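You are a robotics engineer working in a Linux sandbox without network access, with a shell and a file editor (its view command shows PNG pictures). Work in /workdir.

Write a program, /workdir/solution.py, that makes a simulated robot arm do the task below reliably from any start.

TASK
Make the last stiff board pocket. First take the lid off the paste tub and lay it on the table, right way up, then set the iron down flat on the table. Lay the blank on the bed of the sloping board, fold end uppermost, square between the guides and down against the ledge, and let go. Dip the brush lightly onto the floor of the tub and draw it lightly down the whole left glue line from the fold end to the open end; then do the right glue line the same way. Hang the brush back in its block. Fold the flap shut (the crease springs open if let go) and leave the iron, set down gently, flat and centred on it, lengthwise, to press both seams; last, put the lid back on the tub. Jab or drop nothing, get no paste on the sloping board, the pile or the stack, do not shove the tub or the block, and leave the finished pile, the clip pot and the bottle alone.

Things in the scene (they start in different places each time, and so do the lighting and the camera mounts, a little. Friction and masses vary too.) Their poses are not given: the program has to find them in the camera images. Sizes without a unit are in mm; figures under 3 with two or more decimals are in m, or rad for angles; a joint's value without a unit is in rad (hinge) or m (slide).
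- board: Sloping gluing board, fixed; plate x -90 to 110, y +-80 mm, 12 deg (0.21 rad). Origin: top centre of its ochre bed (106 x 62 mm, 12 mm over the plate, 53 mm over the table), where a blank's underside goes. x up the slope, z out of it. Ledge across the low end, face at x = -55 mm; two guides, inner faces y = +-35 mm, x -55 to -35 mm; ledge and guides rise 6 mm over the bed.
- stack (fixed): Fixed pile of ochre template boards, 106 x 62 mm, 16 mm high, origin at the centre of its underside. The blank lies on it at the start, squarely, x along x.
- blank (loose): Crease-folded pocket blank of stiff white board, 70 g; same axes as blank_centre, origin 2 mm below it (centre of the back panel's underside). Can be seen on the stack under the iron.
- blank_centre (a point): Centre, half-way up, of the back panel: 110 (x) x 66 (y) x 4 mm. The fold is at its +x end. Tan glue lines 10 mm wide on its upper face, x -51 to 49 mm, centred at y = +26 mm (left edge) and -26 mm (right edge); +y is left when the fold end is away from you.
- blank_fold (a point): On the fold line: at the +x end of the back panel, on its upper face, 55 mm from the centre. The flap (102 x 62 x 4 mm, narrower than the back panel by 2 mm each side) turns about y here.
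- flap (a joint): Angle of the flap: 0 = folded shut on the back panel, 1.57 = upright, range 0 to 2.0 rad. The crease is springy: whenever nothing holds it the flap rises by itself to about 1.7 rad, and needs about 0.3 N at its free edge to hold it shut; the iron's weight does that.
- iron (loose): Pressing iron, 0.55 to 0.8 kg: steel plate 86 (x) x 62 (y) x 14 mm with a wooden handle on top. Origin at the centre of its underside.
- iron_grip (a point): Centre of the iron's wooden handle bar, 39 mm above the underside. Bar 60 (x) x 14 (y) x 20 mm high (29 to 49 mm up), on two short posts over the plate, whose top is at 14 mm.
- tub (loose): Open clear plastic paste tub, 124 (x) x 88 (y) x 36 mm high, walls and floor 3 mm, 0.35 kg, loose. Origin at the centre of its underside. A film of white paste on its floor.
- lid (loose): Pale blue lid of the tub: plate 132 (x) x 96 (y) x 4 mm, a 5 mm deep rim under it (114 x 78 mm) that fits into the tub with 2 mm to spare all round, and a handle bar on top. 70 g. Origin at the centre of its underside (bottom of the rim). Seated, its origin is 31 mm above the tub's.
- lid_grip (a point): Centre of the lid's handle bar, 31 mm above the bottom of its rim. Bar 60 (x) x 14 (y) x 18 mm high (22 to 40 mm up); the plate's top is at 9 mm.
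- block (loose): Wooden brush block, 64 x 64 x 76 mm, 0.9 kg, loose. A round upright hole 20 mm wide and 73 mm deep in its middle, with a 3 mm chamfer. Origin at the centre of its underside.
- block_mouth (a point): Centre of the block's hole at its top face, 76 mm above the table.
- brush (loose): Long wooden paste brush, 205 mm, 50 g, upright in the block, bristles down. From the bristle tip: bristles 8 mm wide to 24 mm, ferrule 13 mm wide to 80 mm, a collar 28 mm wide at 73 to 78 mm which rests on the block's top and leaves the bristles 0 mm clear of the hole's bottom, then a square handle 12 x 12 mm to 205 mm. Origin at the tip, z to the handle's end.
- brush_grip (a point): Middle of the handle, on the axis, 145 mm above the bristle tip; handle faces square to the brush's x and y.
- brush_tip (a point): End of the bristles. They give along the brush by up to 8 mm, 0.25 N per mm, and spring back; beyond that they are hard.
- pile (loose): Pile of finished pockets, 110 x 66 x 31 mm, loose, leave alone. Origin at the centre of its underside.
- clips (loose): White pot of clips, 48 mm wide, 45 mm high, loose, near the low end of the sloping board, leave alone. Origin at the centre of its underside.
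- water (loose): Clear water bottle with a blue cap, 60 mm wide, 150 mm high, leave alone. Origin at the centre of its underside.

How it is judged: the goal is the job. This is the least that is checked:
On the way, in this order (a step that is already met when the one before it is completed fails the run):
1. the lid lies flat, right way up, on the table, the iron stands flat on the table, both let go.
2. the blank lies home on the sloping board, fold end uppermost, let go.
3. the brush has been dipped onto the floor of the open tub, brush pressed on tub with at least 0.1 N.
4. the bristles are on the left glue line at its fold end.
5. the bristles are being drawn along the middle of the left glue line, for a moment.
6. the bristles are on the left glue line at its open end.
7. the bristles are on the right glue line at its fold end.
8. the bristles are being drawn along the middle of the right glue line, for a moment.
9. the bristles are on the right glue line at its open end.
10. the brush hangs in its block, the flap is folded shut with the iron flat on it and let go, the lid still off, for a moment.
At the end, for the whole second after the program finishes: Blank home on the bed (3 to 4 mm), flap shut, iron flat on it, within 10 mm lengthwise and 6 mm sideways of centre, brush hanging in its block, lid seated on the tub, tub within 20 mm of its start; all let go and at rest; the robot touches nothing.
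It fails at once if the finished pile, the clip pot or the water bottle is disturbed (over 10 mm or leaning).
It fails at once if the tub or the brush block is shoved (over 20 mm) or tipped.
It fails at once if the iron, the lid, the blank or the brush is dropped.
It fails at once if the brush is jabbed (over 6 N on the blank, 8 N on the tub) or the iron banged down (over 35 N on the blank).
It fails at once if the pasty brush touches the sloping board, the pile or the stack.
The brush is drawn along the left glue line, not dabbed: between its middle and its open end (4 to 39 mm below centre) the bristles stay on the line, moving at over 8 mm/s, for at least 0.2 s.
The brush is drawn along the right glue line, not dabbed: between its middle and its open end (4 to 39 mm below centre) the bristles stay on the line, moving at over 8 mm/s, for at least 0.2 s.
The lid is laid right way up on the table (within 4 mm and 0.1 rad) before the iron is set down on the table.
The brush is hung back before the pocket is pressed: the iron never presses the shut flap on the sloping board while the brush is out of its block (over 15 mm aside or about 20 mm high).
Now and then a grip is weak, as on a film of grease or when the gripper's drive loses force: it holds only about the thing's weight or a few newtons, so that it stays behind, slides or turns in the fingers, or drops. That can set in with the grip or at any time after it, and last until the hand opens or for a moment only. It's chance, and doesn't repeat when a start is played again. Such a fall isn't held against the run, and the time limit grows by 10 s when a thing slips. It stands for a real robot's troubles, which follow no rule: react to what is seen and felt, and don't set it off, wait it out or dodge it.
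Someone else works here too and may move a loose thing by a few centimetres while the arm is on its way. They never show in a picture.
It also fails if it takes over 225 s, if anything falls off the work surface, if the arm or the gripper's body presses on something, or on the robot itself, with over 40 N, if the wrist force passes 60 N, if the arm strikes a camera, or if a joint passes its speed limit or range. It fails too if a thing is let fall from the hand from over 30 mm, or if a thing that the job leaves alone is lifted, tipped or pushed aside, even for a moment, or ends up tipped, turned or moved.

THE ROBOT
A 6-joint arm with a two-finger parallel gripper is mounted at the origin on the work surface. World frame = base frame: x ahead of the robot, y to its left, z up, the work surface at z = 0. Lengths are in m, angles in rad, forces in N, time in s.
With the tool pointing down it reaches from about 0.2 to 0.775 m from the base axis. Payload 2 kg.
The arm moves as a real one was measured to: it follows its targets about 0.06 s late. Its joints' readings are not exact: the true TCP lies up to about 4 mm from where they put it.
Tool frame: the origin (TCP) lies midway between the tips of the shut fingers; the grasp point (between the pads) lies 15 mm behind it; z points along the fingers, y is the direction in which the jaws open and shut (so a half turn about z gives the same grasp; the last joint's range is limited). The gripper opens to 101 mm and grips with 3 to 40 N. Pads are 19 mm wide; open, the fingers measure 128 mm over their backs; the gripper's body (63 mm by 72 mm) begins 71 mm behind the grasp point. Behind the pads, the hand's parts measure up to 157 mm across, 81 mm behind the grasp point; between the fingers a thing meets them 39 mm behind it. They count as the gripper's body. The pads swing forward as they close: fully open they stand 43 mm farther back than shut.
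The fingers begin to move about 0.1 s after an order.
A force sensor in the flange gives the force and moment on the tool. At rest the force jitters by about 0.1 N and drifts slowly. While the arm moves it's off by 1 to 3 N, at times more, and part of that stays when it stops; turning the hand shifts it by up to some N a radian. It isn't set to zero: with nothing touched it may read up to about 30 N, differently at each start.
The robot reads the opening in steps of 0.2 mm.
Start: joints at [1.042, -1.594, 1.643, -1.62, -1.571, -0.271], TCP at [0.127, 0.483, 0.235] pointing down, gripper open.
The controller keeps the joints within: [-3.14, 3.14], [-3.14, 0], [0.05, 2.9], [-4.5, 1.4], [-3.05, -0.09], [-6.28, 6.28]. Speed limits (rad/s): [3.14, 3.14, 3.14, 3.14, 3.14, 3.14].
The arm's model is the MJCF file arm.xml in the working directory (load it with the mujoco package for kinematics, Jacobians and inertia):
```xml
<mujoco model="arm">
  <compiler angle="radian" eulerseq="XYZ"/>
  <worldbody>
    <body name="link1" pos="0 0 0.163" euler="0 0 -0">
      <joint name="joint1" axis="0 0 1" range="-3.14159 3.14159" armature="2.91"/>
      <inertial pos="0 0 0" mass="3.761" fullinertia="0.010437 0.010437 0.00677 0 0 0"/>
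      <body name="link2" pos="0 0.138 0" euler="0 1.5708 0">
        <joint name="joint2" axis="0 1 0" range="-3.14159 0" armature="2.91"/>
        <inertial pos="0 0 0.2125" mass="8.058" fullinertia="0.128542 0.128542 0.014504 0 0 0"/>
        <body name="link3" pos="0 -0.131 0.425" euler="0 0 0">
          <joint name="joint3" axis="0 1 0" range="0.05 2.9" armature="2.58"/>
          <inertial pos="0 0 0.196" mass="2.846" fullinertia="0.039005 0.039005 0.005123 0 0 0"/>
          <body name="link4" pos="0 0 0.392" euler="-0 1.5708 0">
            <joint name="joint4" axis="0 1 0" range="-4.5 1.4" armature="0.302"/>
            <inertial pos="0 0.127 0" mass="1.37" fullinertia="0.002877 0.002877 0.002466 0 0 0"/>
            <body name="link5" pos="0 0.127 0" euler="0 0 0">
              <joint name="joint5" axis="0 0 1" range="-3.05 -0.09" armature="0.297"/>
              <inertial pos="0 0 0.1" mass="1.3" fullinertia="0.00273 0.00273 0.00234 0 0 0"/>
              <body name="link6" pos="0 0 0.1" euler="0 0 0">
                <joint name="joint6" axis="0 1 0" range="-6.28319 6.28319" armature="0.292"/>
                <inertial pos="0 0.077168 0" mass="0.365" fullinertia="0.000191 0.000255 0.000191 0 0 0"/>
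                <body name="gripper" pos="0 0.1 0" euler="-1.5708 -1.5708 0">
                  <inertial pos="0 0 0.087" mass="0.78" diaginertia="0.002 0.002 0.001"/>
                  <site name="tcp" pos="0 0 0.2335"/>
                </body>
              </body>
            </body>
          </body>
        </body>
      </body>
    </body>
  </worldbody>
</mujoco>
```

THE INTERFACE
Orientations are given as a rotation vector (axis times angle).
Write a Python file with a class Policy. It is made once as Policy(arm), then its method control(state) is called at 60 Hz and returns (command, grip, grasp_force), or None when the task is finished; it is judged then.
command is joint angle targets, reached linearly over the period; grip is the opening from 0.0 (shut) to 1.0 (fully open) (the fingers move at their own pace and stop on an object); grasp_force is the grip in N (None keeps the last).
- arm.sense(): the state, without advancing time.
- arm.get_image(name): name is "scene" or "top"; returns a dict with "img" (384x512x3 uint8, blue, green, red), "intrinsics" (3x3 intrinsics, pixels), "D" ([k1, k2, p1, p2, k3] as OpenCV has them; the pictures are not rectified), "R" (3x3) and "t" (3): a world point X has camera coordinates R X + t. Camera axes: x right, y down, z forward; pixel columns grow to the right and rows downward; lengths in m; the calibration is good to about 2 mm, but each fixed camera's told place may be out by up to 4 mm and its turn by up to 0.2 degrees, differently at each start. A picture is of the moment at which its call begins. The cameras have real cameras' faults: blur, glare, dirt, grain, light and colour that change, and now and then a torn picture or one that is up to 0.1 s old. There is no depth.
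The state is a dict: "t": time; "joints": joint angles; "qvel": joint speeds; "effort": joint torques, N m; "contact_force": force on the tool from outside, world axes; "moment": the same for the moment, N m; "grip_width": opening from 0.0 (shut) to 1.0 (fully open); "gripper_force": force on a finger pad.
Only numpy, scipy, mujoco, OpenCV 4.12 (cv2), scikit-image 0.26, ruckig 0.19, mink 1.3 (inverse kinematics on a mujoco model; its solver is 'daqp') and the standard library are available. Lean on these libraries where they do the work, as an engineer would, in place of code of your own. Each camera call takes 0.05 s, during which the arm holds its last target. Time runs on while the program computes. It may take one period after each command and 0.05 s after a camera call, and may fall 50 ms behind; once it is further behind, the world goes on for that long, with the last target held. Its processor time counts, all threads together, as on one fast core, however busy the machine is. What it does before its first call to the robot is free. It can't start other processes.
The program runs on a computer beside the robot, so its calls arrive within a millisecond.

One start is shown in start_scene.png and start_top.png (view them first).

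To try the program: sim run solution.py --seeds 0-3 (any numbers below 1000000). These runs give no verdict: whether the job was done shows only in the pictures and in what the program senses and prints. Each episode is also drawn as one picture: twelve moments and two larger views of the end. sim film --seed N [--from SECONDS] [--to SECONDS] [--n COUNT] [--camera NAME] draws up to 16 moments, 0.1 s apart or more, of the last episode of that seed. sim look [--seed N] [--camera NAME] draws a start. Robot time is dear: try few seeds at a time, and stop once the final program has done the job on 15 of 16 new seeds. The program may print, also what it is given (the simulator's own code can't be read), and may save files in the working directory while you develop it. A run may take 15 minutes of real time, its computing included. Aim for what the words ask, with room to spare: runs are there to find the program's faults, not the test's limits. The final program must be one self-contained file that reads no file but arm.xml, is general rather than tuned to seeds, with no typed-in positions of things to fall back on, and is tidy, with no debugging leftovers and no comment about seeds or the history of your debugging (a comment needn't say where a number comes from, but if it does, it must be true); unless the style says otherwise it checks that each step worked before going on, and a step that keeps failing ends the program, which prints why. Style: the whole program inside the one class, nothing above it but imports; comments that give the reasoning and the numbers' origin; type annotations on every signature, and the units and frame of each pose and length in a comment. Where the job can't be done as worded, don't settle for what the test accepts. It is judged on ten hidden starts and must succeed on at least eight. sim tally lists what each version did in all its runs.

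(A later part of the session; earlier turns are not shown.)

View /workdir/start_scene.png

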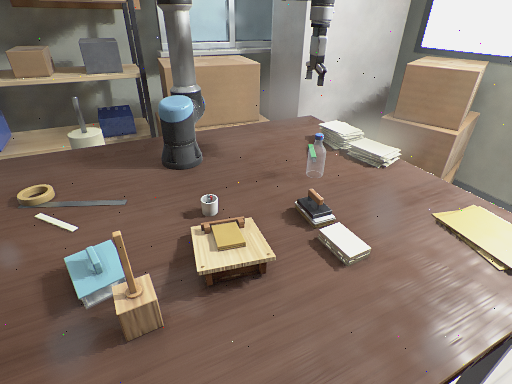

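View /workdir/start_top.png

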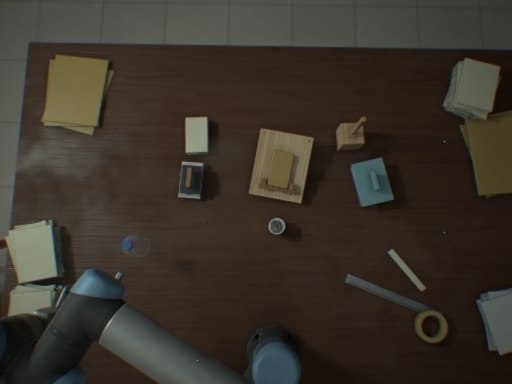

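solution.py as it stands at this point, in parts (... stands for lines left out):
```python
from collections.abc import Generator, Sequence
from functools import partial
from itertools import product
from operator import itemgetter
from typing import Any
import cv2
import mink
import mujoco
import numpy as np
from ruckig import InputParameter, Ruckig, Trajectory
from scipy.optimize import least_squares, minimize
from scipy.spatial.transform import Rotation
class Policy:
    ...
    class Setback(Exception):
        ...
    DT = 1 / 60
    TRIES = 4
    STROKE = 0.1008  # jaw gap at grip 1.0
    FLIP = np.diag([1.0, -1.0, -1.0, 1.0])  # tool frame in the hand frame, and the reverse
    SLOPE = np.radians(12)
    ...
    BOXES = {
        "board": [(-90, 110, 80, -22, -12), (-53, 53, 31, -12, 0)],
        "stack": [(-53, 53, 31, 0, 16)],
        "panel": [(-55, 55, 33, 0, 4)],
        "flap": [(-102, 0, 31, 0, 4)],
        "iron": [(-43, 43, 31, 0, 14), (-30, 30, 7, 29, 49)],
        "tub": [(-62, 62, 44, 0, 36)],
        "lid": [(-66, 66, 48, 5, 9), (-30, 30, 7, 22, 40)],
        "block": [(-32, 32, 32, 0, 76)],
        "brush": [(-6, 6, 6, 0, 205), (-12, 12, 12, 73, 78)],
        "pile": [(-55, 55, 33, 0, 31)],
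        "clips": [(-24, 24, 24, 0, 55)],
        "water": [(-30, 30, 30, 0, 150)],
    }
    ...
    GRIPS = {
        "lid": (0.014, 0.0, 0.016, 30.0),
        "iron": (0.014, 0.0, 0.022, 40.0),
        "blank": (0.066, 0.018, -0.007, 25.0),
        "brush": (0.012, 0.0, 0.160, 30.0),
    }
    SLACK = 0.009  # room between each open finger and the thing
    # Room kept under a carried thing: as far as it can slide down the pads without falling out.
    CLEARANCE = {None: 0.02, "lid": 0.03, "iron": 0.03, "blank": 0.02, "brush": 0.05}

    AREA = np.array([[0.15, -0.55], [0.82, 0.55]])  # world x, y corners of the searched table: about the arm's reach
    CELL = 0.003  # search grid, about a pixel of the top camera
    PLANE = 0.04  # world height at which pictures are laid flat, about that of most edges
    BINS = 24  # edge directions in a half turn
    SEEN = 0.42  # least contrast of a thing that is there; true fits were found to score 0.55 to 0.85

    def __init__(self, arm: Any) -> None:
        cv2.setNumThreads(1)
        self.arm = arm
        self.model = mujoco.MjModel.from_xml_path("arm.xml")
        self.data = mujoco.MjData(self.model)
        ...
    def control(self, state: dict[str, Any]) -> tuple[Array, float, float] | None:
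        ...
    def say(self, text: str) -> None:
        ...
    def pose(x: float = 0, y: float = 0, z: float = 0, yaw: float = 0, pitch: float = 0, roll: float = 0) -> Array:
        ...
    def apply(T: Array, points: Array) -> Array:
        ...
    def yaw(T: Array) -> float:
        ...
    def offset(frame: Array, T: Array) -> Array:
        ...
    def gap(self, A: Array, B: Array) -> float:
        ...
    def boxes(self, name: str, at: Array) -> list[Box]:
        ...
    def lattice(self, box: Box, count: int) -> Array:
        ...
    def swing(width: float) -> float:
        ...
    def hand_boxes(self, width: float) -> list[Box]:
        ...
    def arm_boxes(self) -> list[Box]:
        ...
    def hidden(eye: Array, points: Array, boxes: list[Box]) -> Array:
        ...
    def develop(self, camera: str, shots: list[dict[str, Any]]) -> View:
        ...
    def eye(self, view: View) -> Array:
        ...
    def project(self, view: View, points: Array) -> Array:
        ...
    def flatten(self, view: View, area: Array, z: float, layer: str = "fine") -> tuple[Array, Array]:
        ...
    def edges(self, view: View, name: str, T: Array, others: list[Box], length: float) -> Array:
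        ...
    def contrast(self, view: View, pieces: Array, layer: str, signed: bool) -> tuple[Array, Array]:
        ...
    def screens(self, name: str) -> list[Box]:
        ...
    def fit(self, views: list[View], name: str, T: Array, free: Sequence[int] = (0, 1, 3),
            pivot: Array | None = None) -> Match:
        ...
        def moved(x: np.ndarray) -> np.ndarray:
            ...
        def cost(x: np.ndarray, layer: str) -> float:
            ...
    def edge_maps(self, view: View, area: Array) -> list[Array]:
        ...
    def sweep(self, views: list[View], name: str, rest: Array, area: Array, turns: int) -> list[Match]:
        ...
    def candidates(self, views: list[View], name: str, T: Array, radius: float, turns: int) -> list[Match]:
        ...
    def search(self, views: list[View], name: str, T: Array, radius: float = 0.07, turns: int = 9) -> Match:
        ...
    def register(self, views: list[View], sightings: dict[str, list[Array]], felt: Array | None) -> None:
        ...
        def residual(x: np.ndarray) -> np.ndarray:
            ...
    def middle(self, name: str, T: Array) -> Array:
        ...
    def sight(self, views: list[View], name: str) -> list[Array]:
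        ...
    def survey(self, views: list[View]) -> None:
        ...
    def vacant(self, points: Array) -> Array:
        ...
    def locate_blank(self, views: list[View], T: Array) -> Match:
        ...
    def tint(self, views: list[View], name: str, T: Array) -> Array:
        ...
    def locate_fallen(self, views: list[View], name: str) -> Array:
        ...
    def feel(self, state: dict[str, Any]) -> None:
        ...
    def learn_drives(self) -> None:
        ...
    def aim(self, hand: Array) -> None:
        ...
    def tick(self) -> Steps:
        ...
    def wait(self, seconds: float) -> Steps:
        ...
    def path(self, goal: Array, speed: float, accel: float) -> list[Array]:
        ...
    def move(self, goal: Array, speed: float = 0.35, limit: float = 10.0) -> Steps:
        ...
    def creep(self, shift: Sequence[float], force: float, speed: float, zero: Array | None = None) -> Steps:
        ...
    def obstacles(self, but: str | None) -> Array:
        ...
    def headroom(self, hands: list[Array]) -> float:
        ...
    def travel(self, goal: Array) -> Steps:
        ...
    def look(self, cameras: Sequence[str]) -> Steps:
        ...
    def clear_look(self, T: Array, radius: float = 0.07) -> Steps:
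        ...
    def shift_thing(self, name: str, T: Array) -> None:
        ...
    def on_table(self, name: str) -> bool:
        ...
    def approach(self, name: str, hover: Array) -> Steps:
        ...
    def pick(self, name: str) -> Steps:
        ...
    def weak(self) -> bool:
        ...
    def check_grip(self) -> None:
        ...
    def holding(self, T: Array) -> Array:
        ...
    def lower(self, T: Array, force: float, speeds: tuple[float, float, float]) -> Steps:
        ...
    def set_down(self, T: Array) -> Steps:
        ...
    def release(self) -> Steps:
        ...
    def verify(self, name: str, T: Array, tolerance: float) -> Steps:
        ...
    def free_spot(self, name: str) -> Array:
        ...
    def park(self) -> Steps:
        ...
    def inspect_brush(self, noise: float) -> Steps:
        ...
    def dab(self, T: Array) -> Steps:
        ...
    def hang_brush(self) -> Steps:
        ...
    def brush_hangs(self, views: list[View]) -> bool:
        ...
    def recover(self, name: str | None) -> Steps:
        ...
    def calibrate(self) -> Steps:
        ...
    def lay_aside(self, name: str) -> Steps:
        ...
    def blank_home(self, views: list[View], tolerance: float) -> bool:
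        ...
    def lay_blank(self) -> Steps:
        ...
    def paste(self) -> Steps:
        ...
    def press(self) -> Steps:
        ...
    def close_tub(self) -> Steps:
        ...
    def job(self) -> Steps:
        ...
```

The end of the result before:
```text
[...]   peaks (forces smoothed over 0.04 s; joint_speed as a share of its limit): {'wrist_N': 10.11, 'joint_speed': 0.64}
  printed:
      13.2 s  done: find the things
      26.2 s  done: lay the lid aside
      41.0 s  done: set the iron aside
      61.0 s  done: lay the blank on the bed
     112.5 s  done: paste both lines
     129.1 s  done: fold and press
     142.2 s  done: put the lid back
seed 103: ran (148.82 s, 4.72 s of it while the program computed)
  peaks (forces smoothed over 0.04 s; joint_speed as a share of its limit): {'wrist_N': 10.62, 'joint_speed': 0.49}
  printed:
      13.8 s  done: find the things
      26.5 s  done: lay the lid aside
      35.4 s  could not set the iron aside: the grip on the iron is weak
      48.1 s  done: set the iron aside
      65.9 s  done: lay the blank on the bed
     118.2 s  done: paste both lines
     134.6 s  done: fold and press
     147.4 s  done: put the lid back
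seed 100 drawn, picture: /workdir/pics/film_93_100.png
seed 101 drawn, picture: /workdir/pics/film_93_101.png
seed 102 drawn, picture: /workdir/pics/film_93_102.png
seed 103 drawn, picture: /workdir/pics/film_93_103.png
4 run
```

```bash
cd /workdir && cat > dev/ends.py <<'E'
import sys,glob,cv2,numpy as np
rows=[]
for s in sys.argv[1:]:
    f=max(glob.glob(f'/workdir/pics/film_*_{s}.png'),key=lambda f:int(f.split('_')[1])); im=cv2.imread(f)[675:]
    top=cv2.resize(im[110:310,130:470],None,fx=1.75,fy=1.75,interpolation=cv2.INTER_CUBIC); sc=cv2.resize(im[170:430,660:1105],(600,350),interpolation=cv2.INTER_CUBIC)
    r=np.hstack([top,sc]); cv2.putText(r,s,(5,25),0,.9,(0,255,255),2); rows.append(r)
cv2.imwrite('/workdir/dev/e.png',np.vstack(rows))
E
python3 dev/ends.py 100 101 102 103; sim tally | tail -2
```

View /workdir/dev/e.png

```text
version 11, dev/dev.py: 2 runs, on seeds 21-22; peak wrist force 10 N, highest fall 59 mm, largest shift of a thing to be left alone 0 mm
version 12, solution.py as it stands: 4 runs, on seeds 100-103; peak wrist force 11 N, highest fall 0 mm, largest shift of a thing to be left alone 0 mm
```

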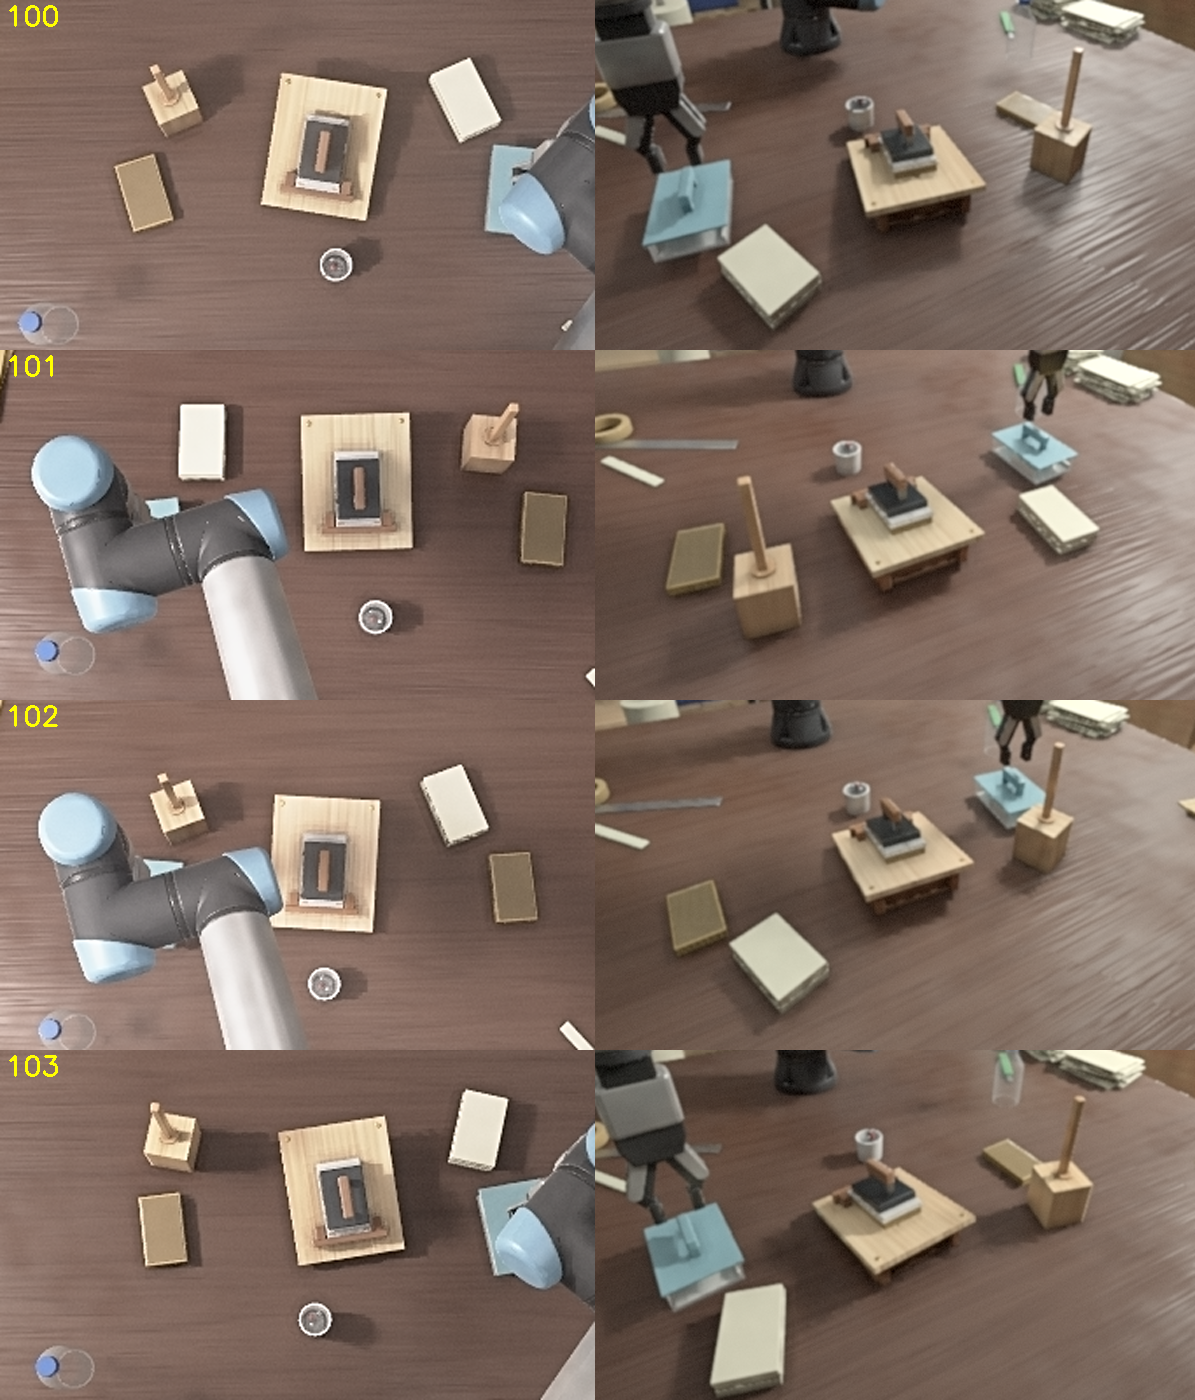

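```bash
cd /workdir && sim run solution.py --seeds 104-107 > dev/f2.txt 2>&1; grep -v "done: [fls]\|drawn\|printed" dev/f2.txt; python3 dev/ends.py 104 105 106 107; sim tally | tail -1
```

View /workdir/dev/e.png

```text
seed 104: ran (145.55 s, 4.6 s of it while the program computed)
  peaks (forces smoothed over 0.04 s; joint_speed as a share of its limit): {'wrist_N': 8.98, 'joint_speed': 0.69}
     110.1 s  done: paste both lines
     144.1 s  done: put the lid back
seed 105: ran (142.34 s, 3.41 s of it while the program computed)
  peaks (forces smoothed over 0.04 s; joint_speed as a share of its limit): {'wrist_N': 9.74, 'joint_speed': 0.74}
     111.3 s  done: paste both lines
     140.9 s  done: put the lid back
seed 106: ran (152.5 s, 3.4 s of it while the program computed)
  peaks (forces smoothed over 0.04 s; joint_speed as a share of its limit): {'wrist_N': 8.24, 'joint_speed': 0.72}
      34.6 s  could not set the iron aside: the grip on the iron is weak
     121.9 s  done: paste both lines
     151.1 s  done: put the lid back
seed 107: ran (144.07 s, 4.49 s of it while the program computed)
  peaks (forces smoothed over 0.04 s; joint_speed as a share of its limit): {'wrist_N': 10.45, 'joint_speed': 0.55}
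     113.4 s  done: paste both lines
     142.6 s  done: put the lid back
4 run
version 12, solution.py as it stands: 8 runs, on seeds 100-107; peak wrist force 11 N, highest fall 0 mm, largest shift of a thing to be left alone 0 mm
```

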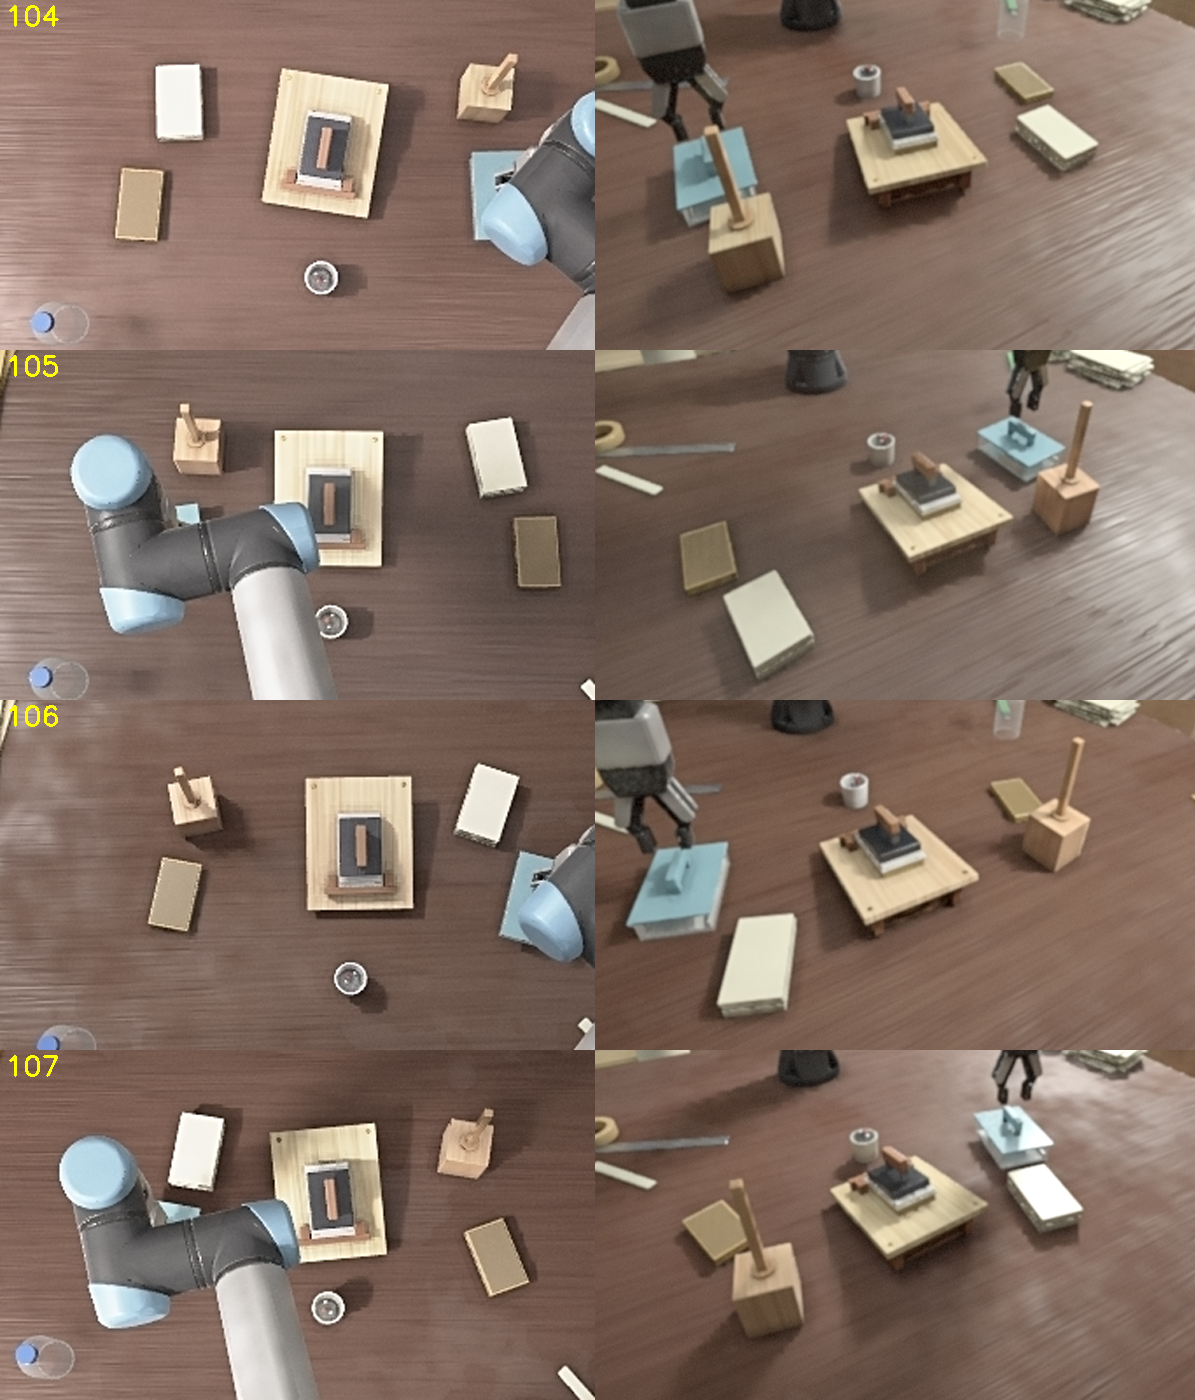

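```bash
cd /workdir && sim film --seed 105 --from 82 --to 104 --n 16 --camera scene; sim run solution.py --seeds 108-111 > dev/f3.txt 2>&1; grep -v "done: [fls]\|drawn\|printed" dev/f3.txt; python3 dev/ends.py 108 109 110 111; sim tally | tail -1
```

View /workdir/dev/e.png

```text
picture: /workdir/pics/part_0_105.png
seed 108: ran (140.43 s, 4.5 s of it while the program computed)
  peaks (forces smoothed over 0.04 s; joint_speed as a share of its limit): {'wrist_N': 9.79, 'joint_speed': 0.68}
     110.0 s  done: paste both lines
     139.0 s  done: put the lid back
seed 109: ran (162.57 s, 9.88 s of it while the program computed)
  peaks (forces smoothed over 0.04 s; joint_speed as a share of its limit): {'wrist_N': 11.64, 'joint_speed': 0.67}
      49.6 s  could not lay the blank on the bed: the blank slipped out of the fingers
     126.1 s  done: paste both lines
     161.1 s  done: put the lid back
seed 110: ran (150.38 s, 4.05 s of it while the program computed)
  peaks (forces smoothed over 0.04 s; joint_speed as a share of its limit): {'wrist_N': 8.83, 'joint_speed': 0.77}
      69.7 s  could not paste both lines: the grip on the brush is weak
     120.3 s  done: paste both lines
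     148.9 s  done: put the lid back
seed 111: ran (140.97 s, 4.58 s of it while the program computed)
  peaks (forces smoothed over 0.04 s; joint_speed as a share of its limit): {'wrist_N': 9.26, 'joint_speed': 0.66}
     109.8 s  done: paste both lines
     139.5 s  done: put the lid back
4 run
version 12, solution.py as it stands: 12 runs, on seeds 100-111; peak wrist force 12 N, highest fall 0 mm, largest shift of a thing to be left alone 0 mm
```

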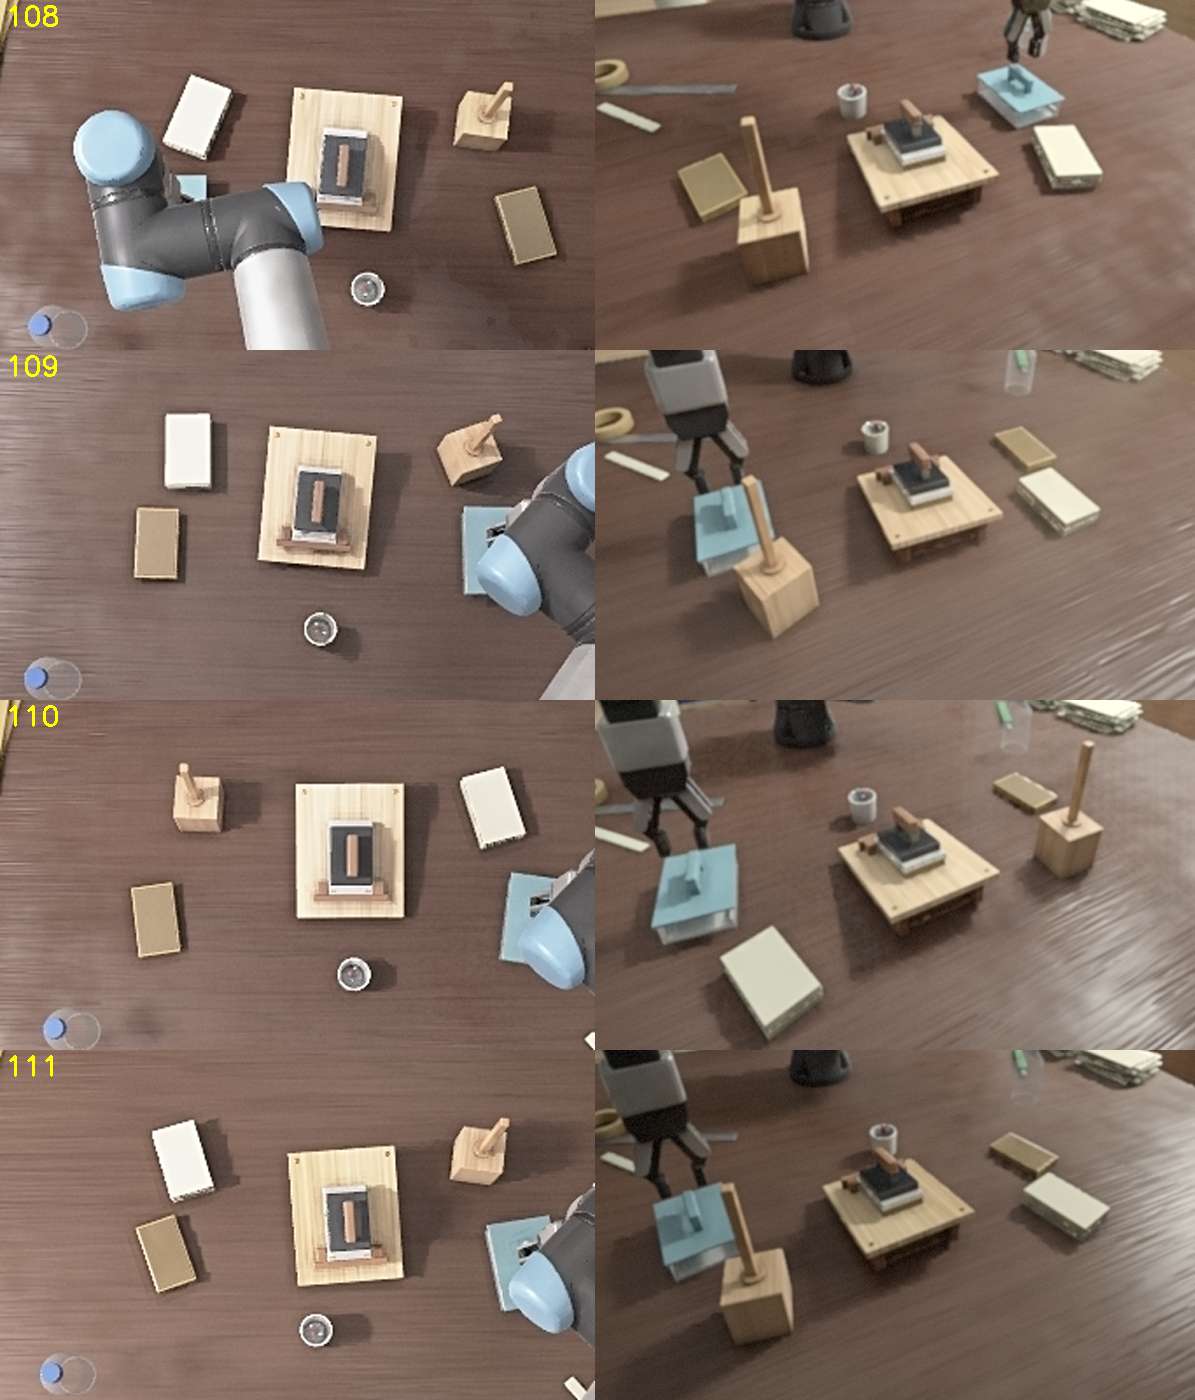

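```bash
cd /workdir && sim film --seed 109 --from 47.5 --to 68 --n 16 --camera scene
```

View /workdir/pics/part_0_105.png

```text
picture: /workdir/pics/part_1_109.png
```

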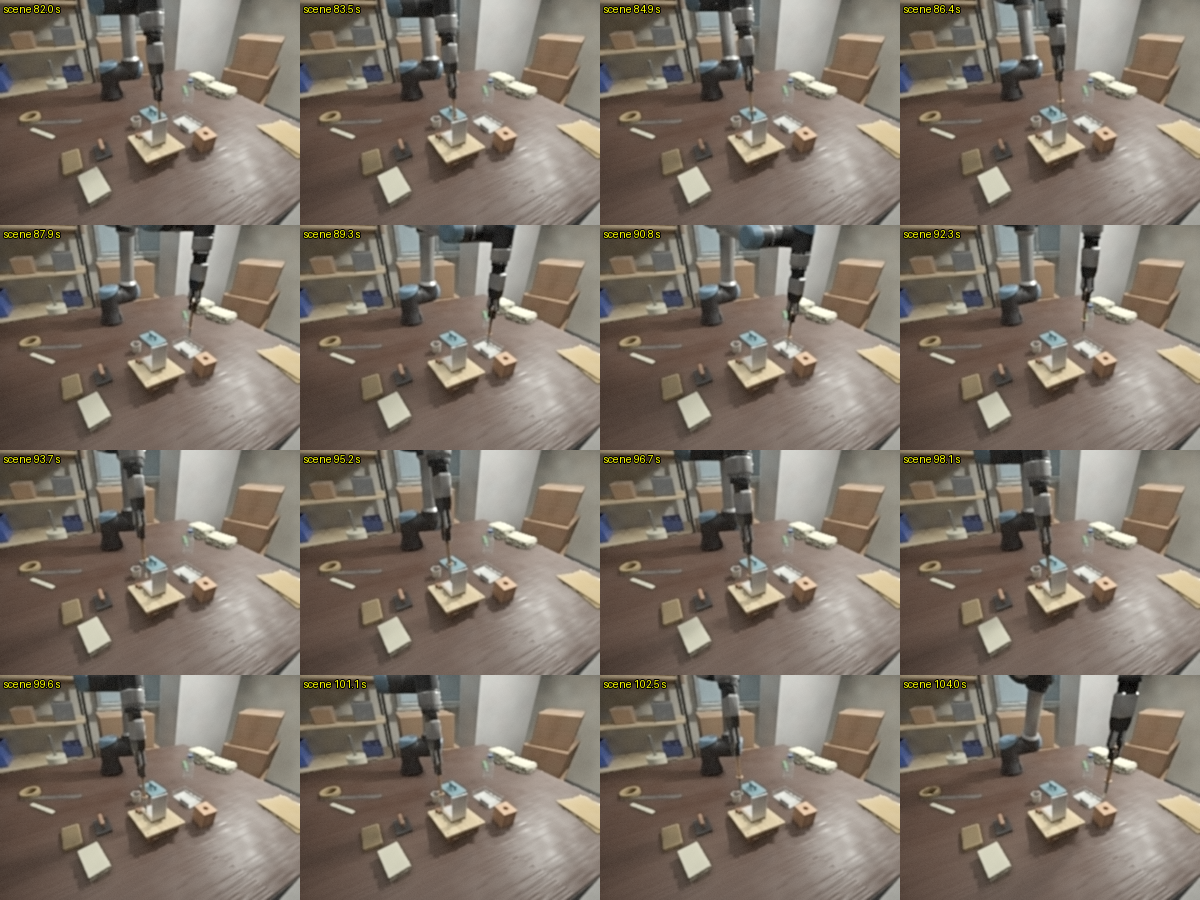

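View /workdir/pics/part_1_109.png

```bash
cd /workdir && sim run solution.py --seeds 112-115 > dev/f4.txt 2>&1; grep -v "done: [fls]\|drawn\|printed" dev/f4.txt; python3 dev/ends.py 112 113 114 115; sim tally | tail -1
```

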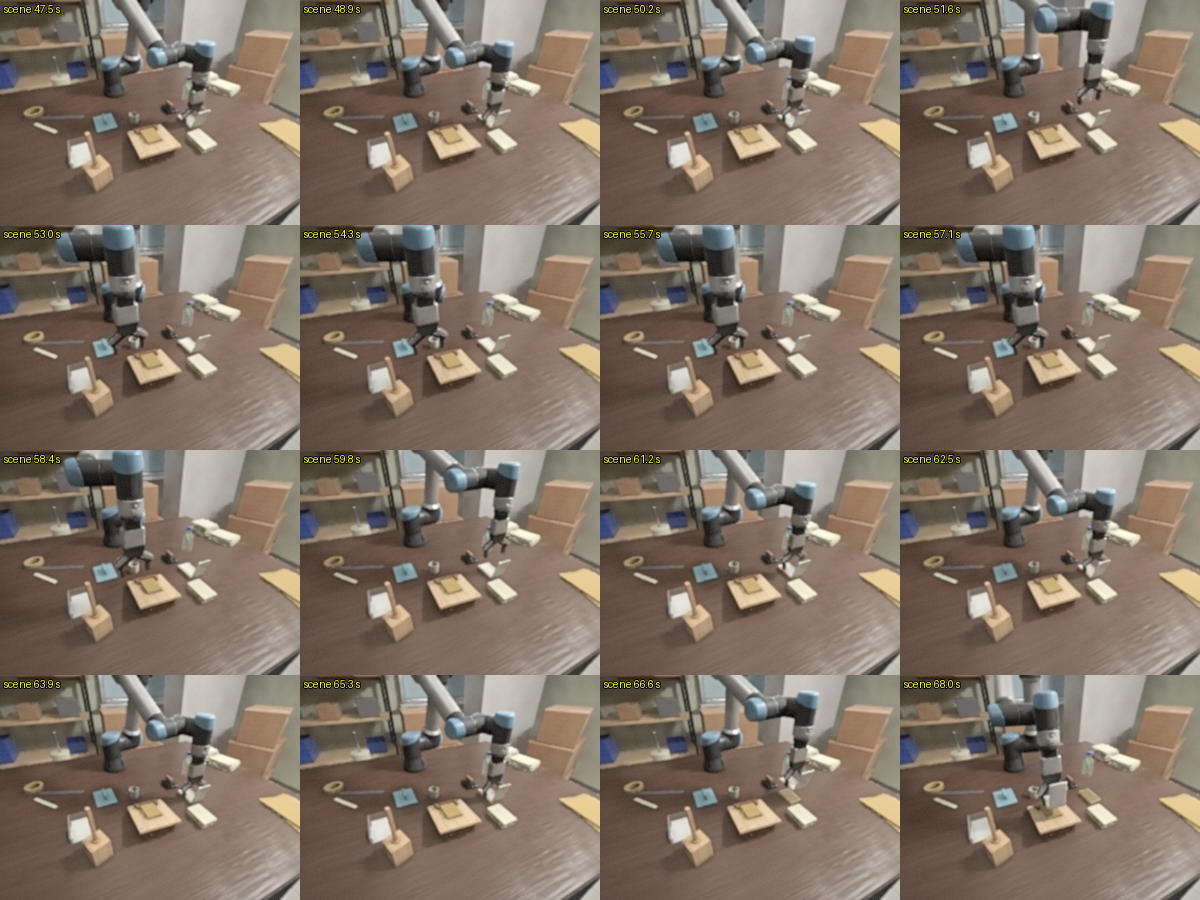

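```text
seed 112: ran (141.87 s, 5.12 s of it while the program computed)
  peaks (forces smoothed over 0.04 s; joint_speed as a share of its limit): {'wrist_N': 9.52, 'joint_speed': 0.69}
     110.7 s  done: paste both lines
     140.4 s  done: put the lid back
seed 113: ran (140.91 s, 3.71 s of it while the program computed)
  peaks (forces smoothed over 0.04 s; joint_speed as a share of its limit): {'wrist_N': 10.71, 'joint_speed': 0.71}
     109.5 s  done: paste both lines
     139.5 s  done: put the lid back
seed 114: ran (140.58 s, 4.82 s of it while the program computed)
  peaks (forces smoothed over 0.04 s; joint_speed as a share of its limit): {'wrist_N': 9.11, 'joint_speed': 0.7}
     109.7 s  done: paste both lines
     139.1 s  done: put the lid back
seed 115: ran (167.27 s, 5.48 s of it while the program computed)
  peaks (forces smoothed over 0.04 s; joint_speed as a share of its limit): {'wrist_N': 9.8, 'joint_speed': 0.79}
      25.2 s  could not lay the lid aside: the grip on the lid is weak
     134.8 s  done: paste both lines
     165.8 s  done: put the lid back
4 run
version 12, solution.py as it stands: 16 runs, on seeds 100-115; peak wrist force 12 N, highest fall 0 mm, largest shift of a thing to be left alone 0 mm
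```

View /workdir/dev/e.png

```bash
cd /workdir && grep -A11 "^seed 115: " dev/f4.txt; grep -A10 "^seed 114: " dev/f4.txt; cat dev/f[1-4].txt | grep -c "done:"; cat dev/f[1-4].txt | grep "could not\|moved\|giving"; wc -l solution.py
```

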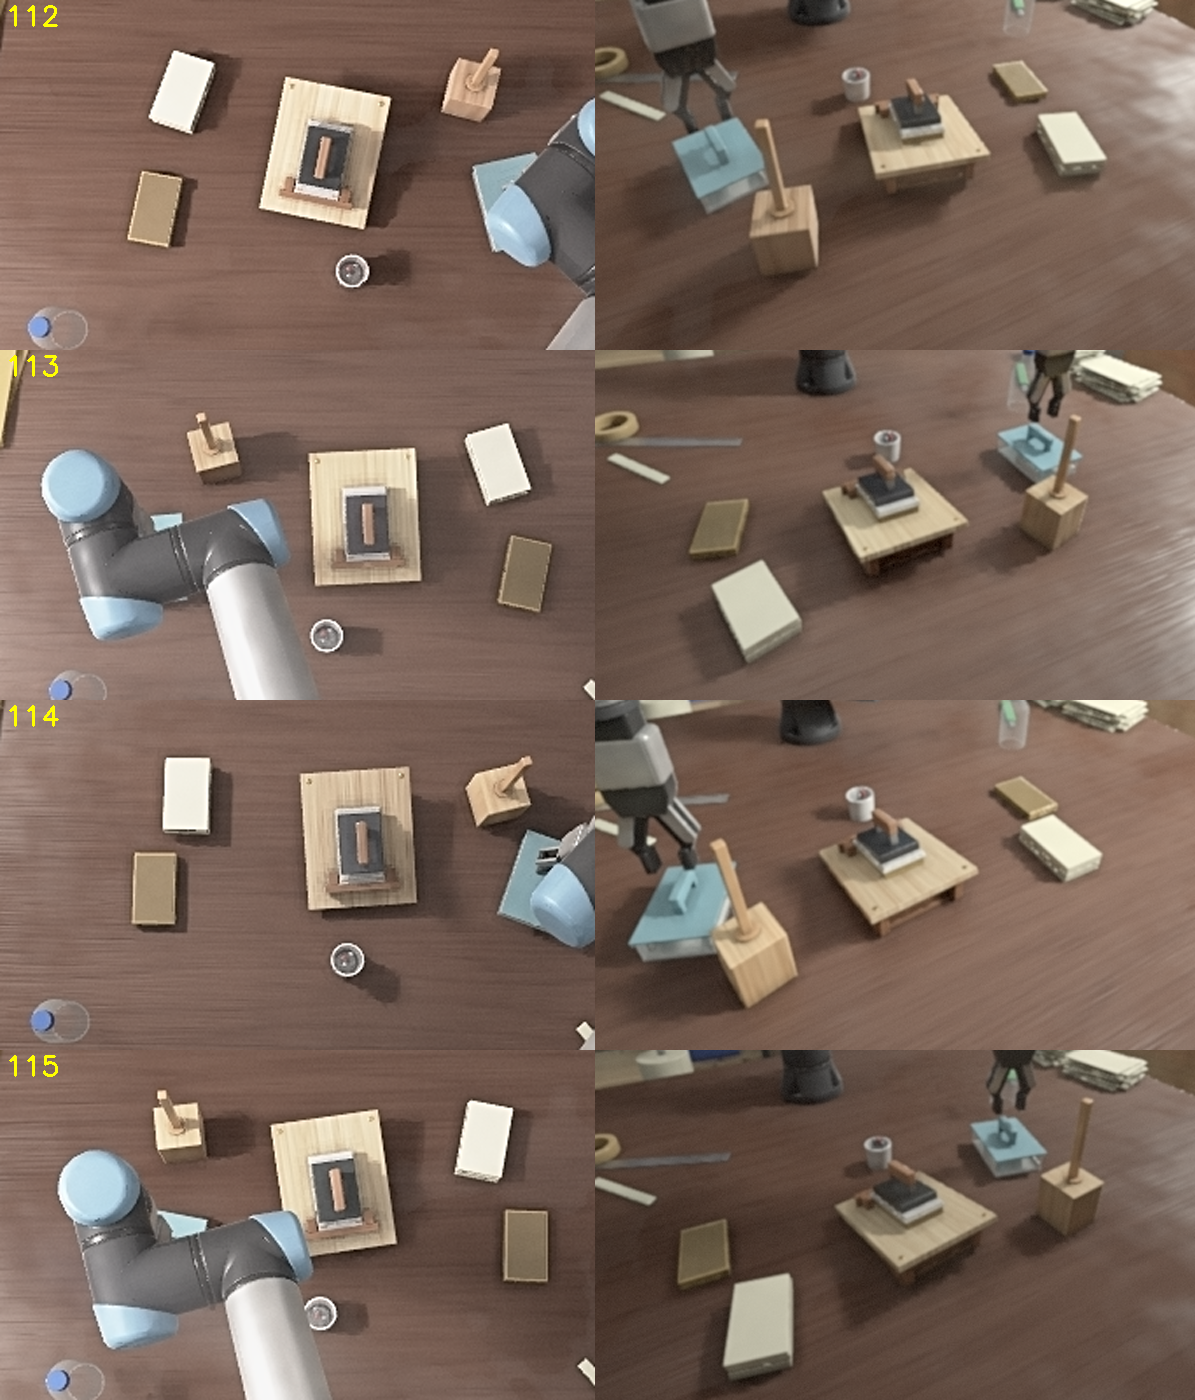

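```text
seed 115: ran (167.27 s, 5.48 s of it while the program computed)
  peaks (forces smoothed over 0.04 s; joint_speed as a share of its limit): {'wrist_N': 9.8, 'joint_speed': 0.79}
  printed:
      14.3 s  done: find the things
      25.2 s  could not lay the lid aside: the grip on the lid is weak
      36.7 s  done: lay the lid aside
      51.7 s  done: set the iron aside
      69.0 s  done: lay the blank on the bed
     134.8 s  done: paste both lines
     151.5 s  done: fold and press
     165.8 s  done: put the lid back
seed 112 drawn, picture: /workdir/pics/film_105_112.png
seed 114: ran (140.58 s, 4.82 s of it while the program computed)
  peaks (forces smoothed over 0.04 s; joint_speed as a share of its limit): {'wrist_N': 9.11, 'joint_speed': 0.7}
  printed:
      13.7 s  done: find the things
      26.7 s  done: lay the lid aside
      41.0 s  done: set the iron aside
      58.7 s  done: lay the blank on the bed
     109.7 s  done: paste both lines
     126.3 s  done: fold and press
     139.1 s  done: put the lid back
seed 115: ran (167.27 s, 5.48 s of it while the program computed)
112
      70.1 s  could not paste both lines: the grip on the brush is weak
      24.6 s  could not lay the lid aside: the grip on the lid is weak
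      35.4 s  could not set the iron aside: the grip on the iron is weak
      34.6 s  could not set the iron aside: the grip on the iron is weak
      49.6 s  could not lay the blank on the bed: the blank slipped out of the fingers
      69.7 s  could not paste both lines: the grip on the brush is weak
      25.2 s  could not lay the lid aside: the grip on the lid is weak
1103 solution.py
```

```bash
cd /workdir && sim film --seed 115 --from 78 --to 130 --n 16 --camera scene
```

View /workdir/pics/part_2_115.png

```text
picture: /workdir/pics/part_2_115.png
```

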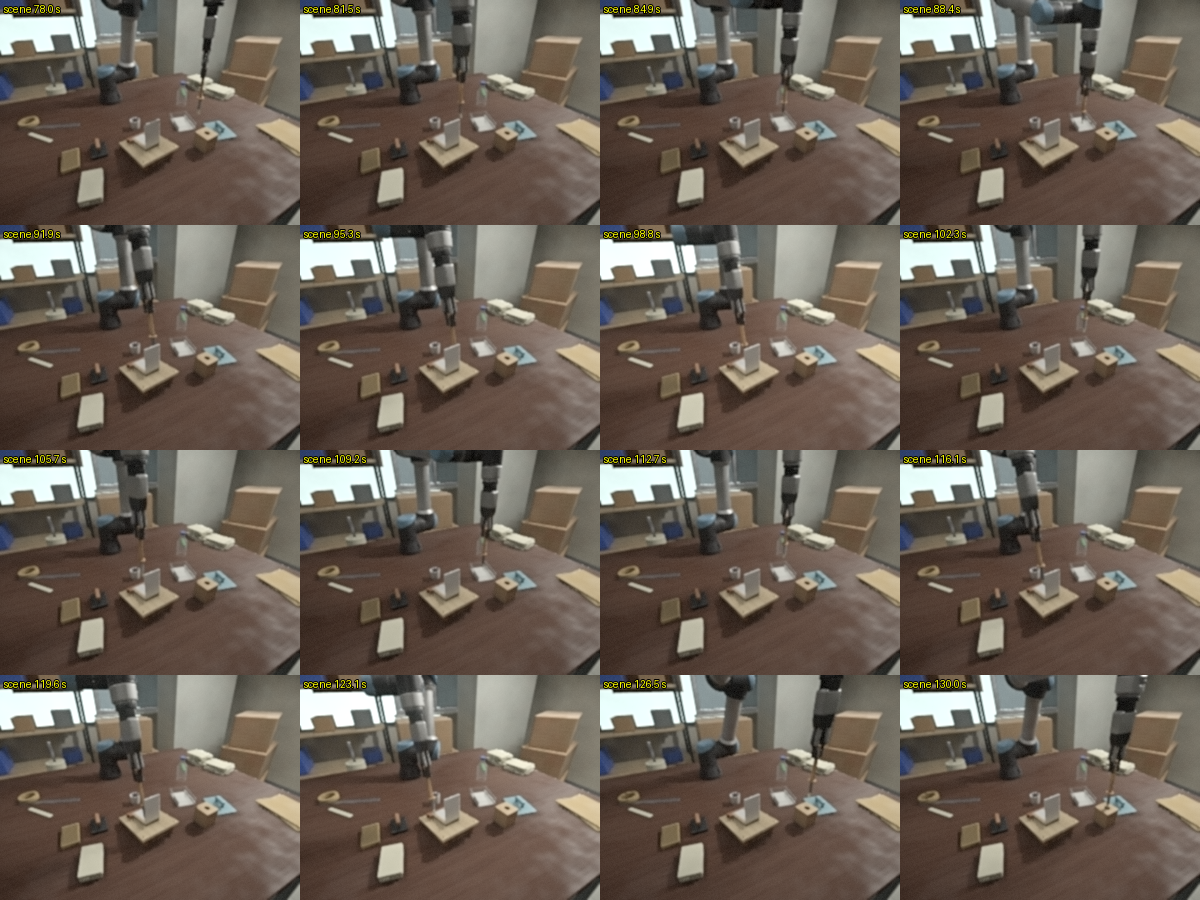

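```bash
cd /workdir && cp solution.py dev/tested.py && sed -i 's/true fits were found to score 0.55 to 0.85/true fits mostly scored 0.5 to 0.85/' solution.py && diff dev/tested.py solution.py; python3 -c "
import ast;print('same code:',ast.dump(ast.parse(open('solution.py').read()))==ast.dump(ast.parse(open('dev/tested.py').read())))"; sim tally | tail -3
```

```text
77c77
<     SEEN = 0.42  # least contrast of a thing that is there; true fits were found to score 0.55 to 0.85
---
>     SEEN = 0.42  # least contrast of a thing that is there; true fits mostly scored 0.5 to 0.85
same code: True
version 11, dev/dev.py: 2 runs, on seeds 21-22; peak wrist force 10 N, highest fall 59 mm, largest shift of a thing to be left alone 0 mm
version 12, solution.py: 16 runs, on seeds 100-115; peak wrist force 12 N, highest fall 0 mm, largest shift of a thing to be left alone 0 mm
The program as it stands hasn't run.
```

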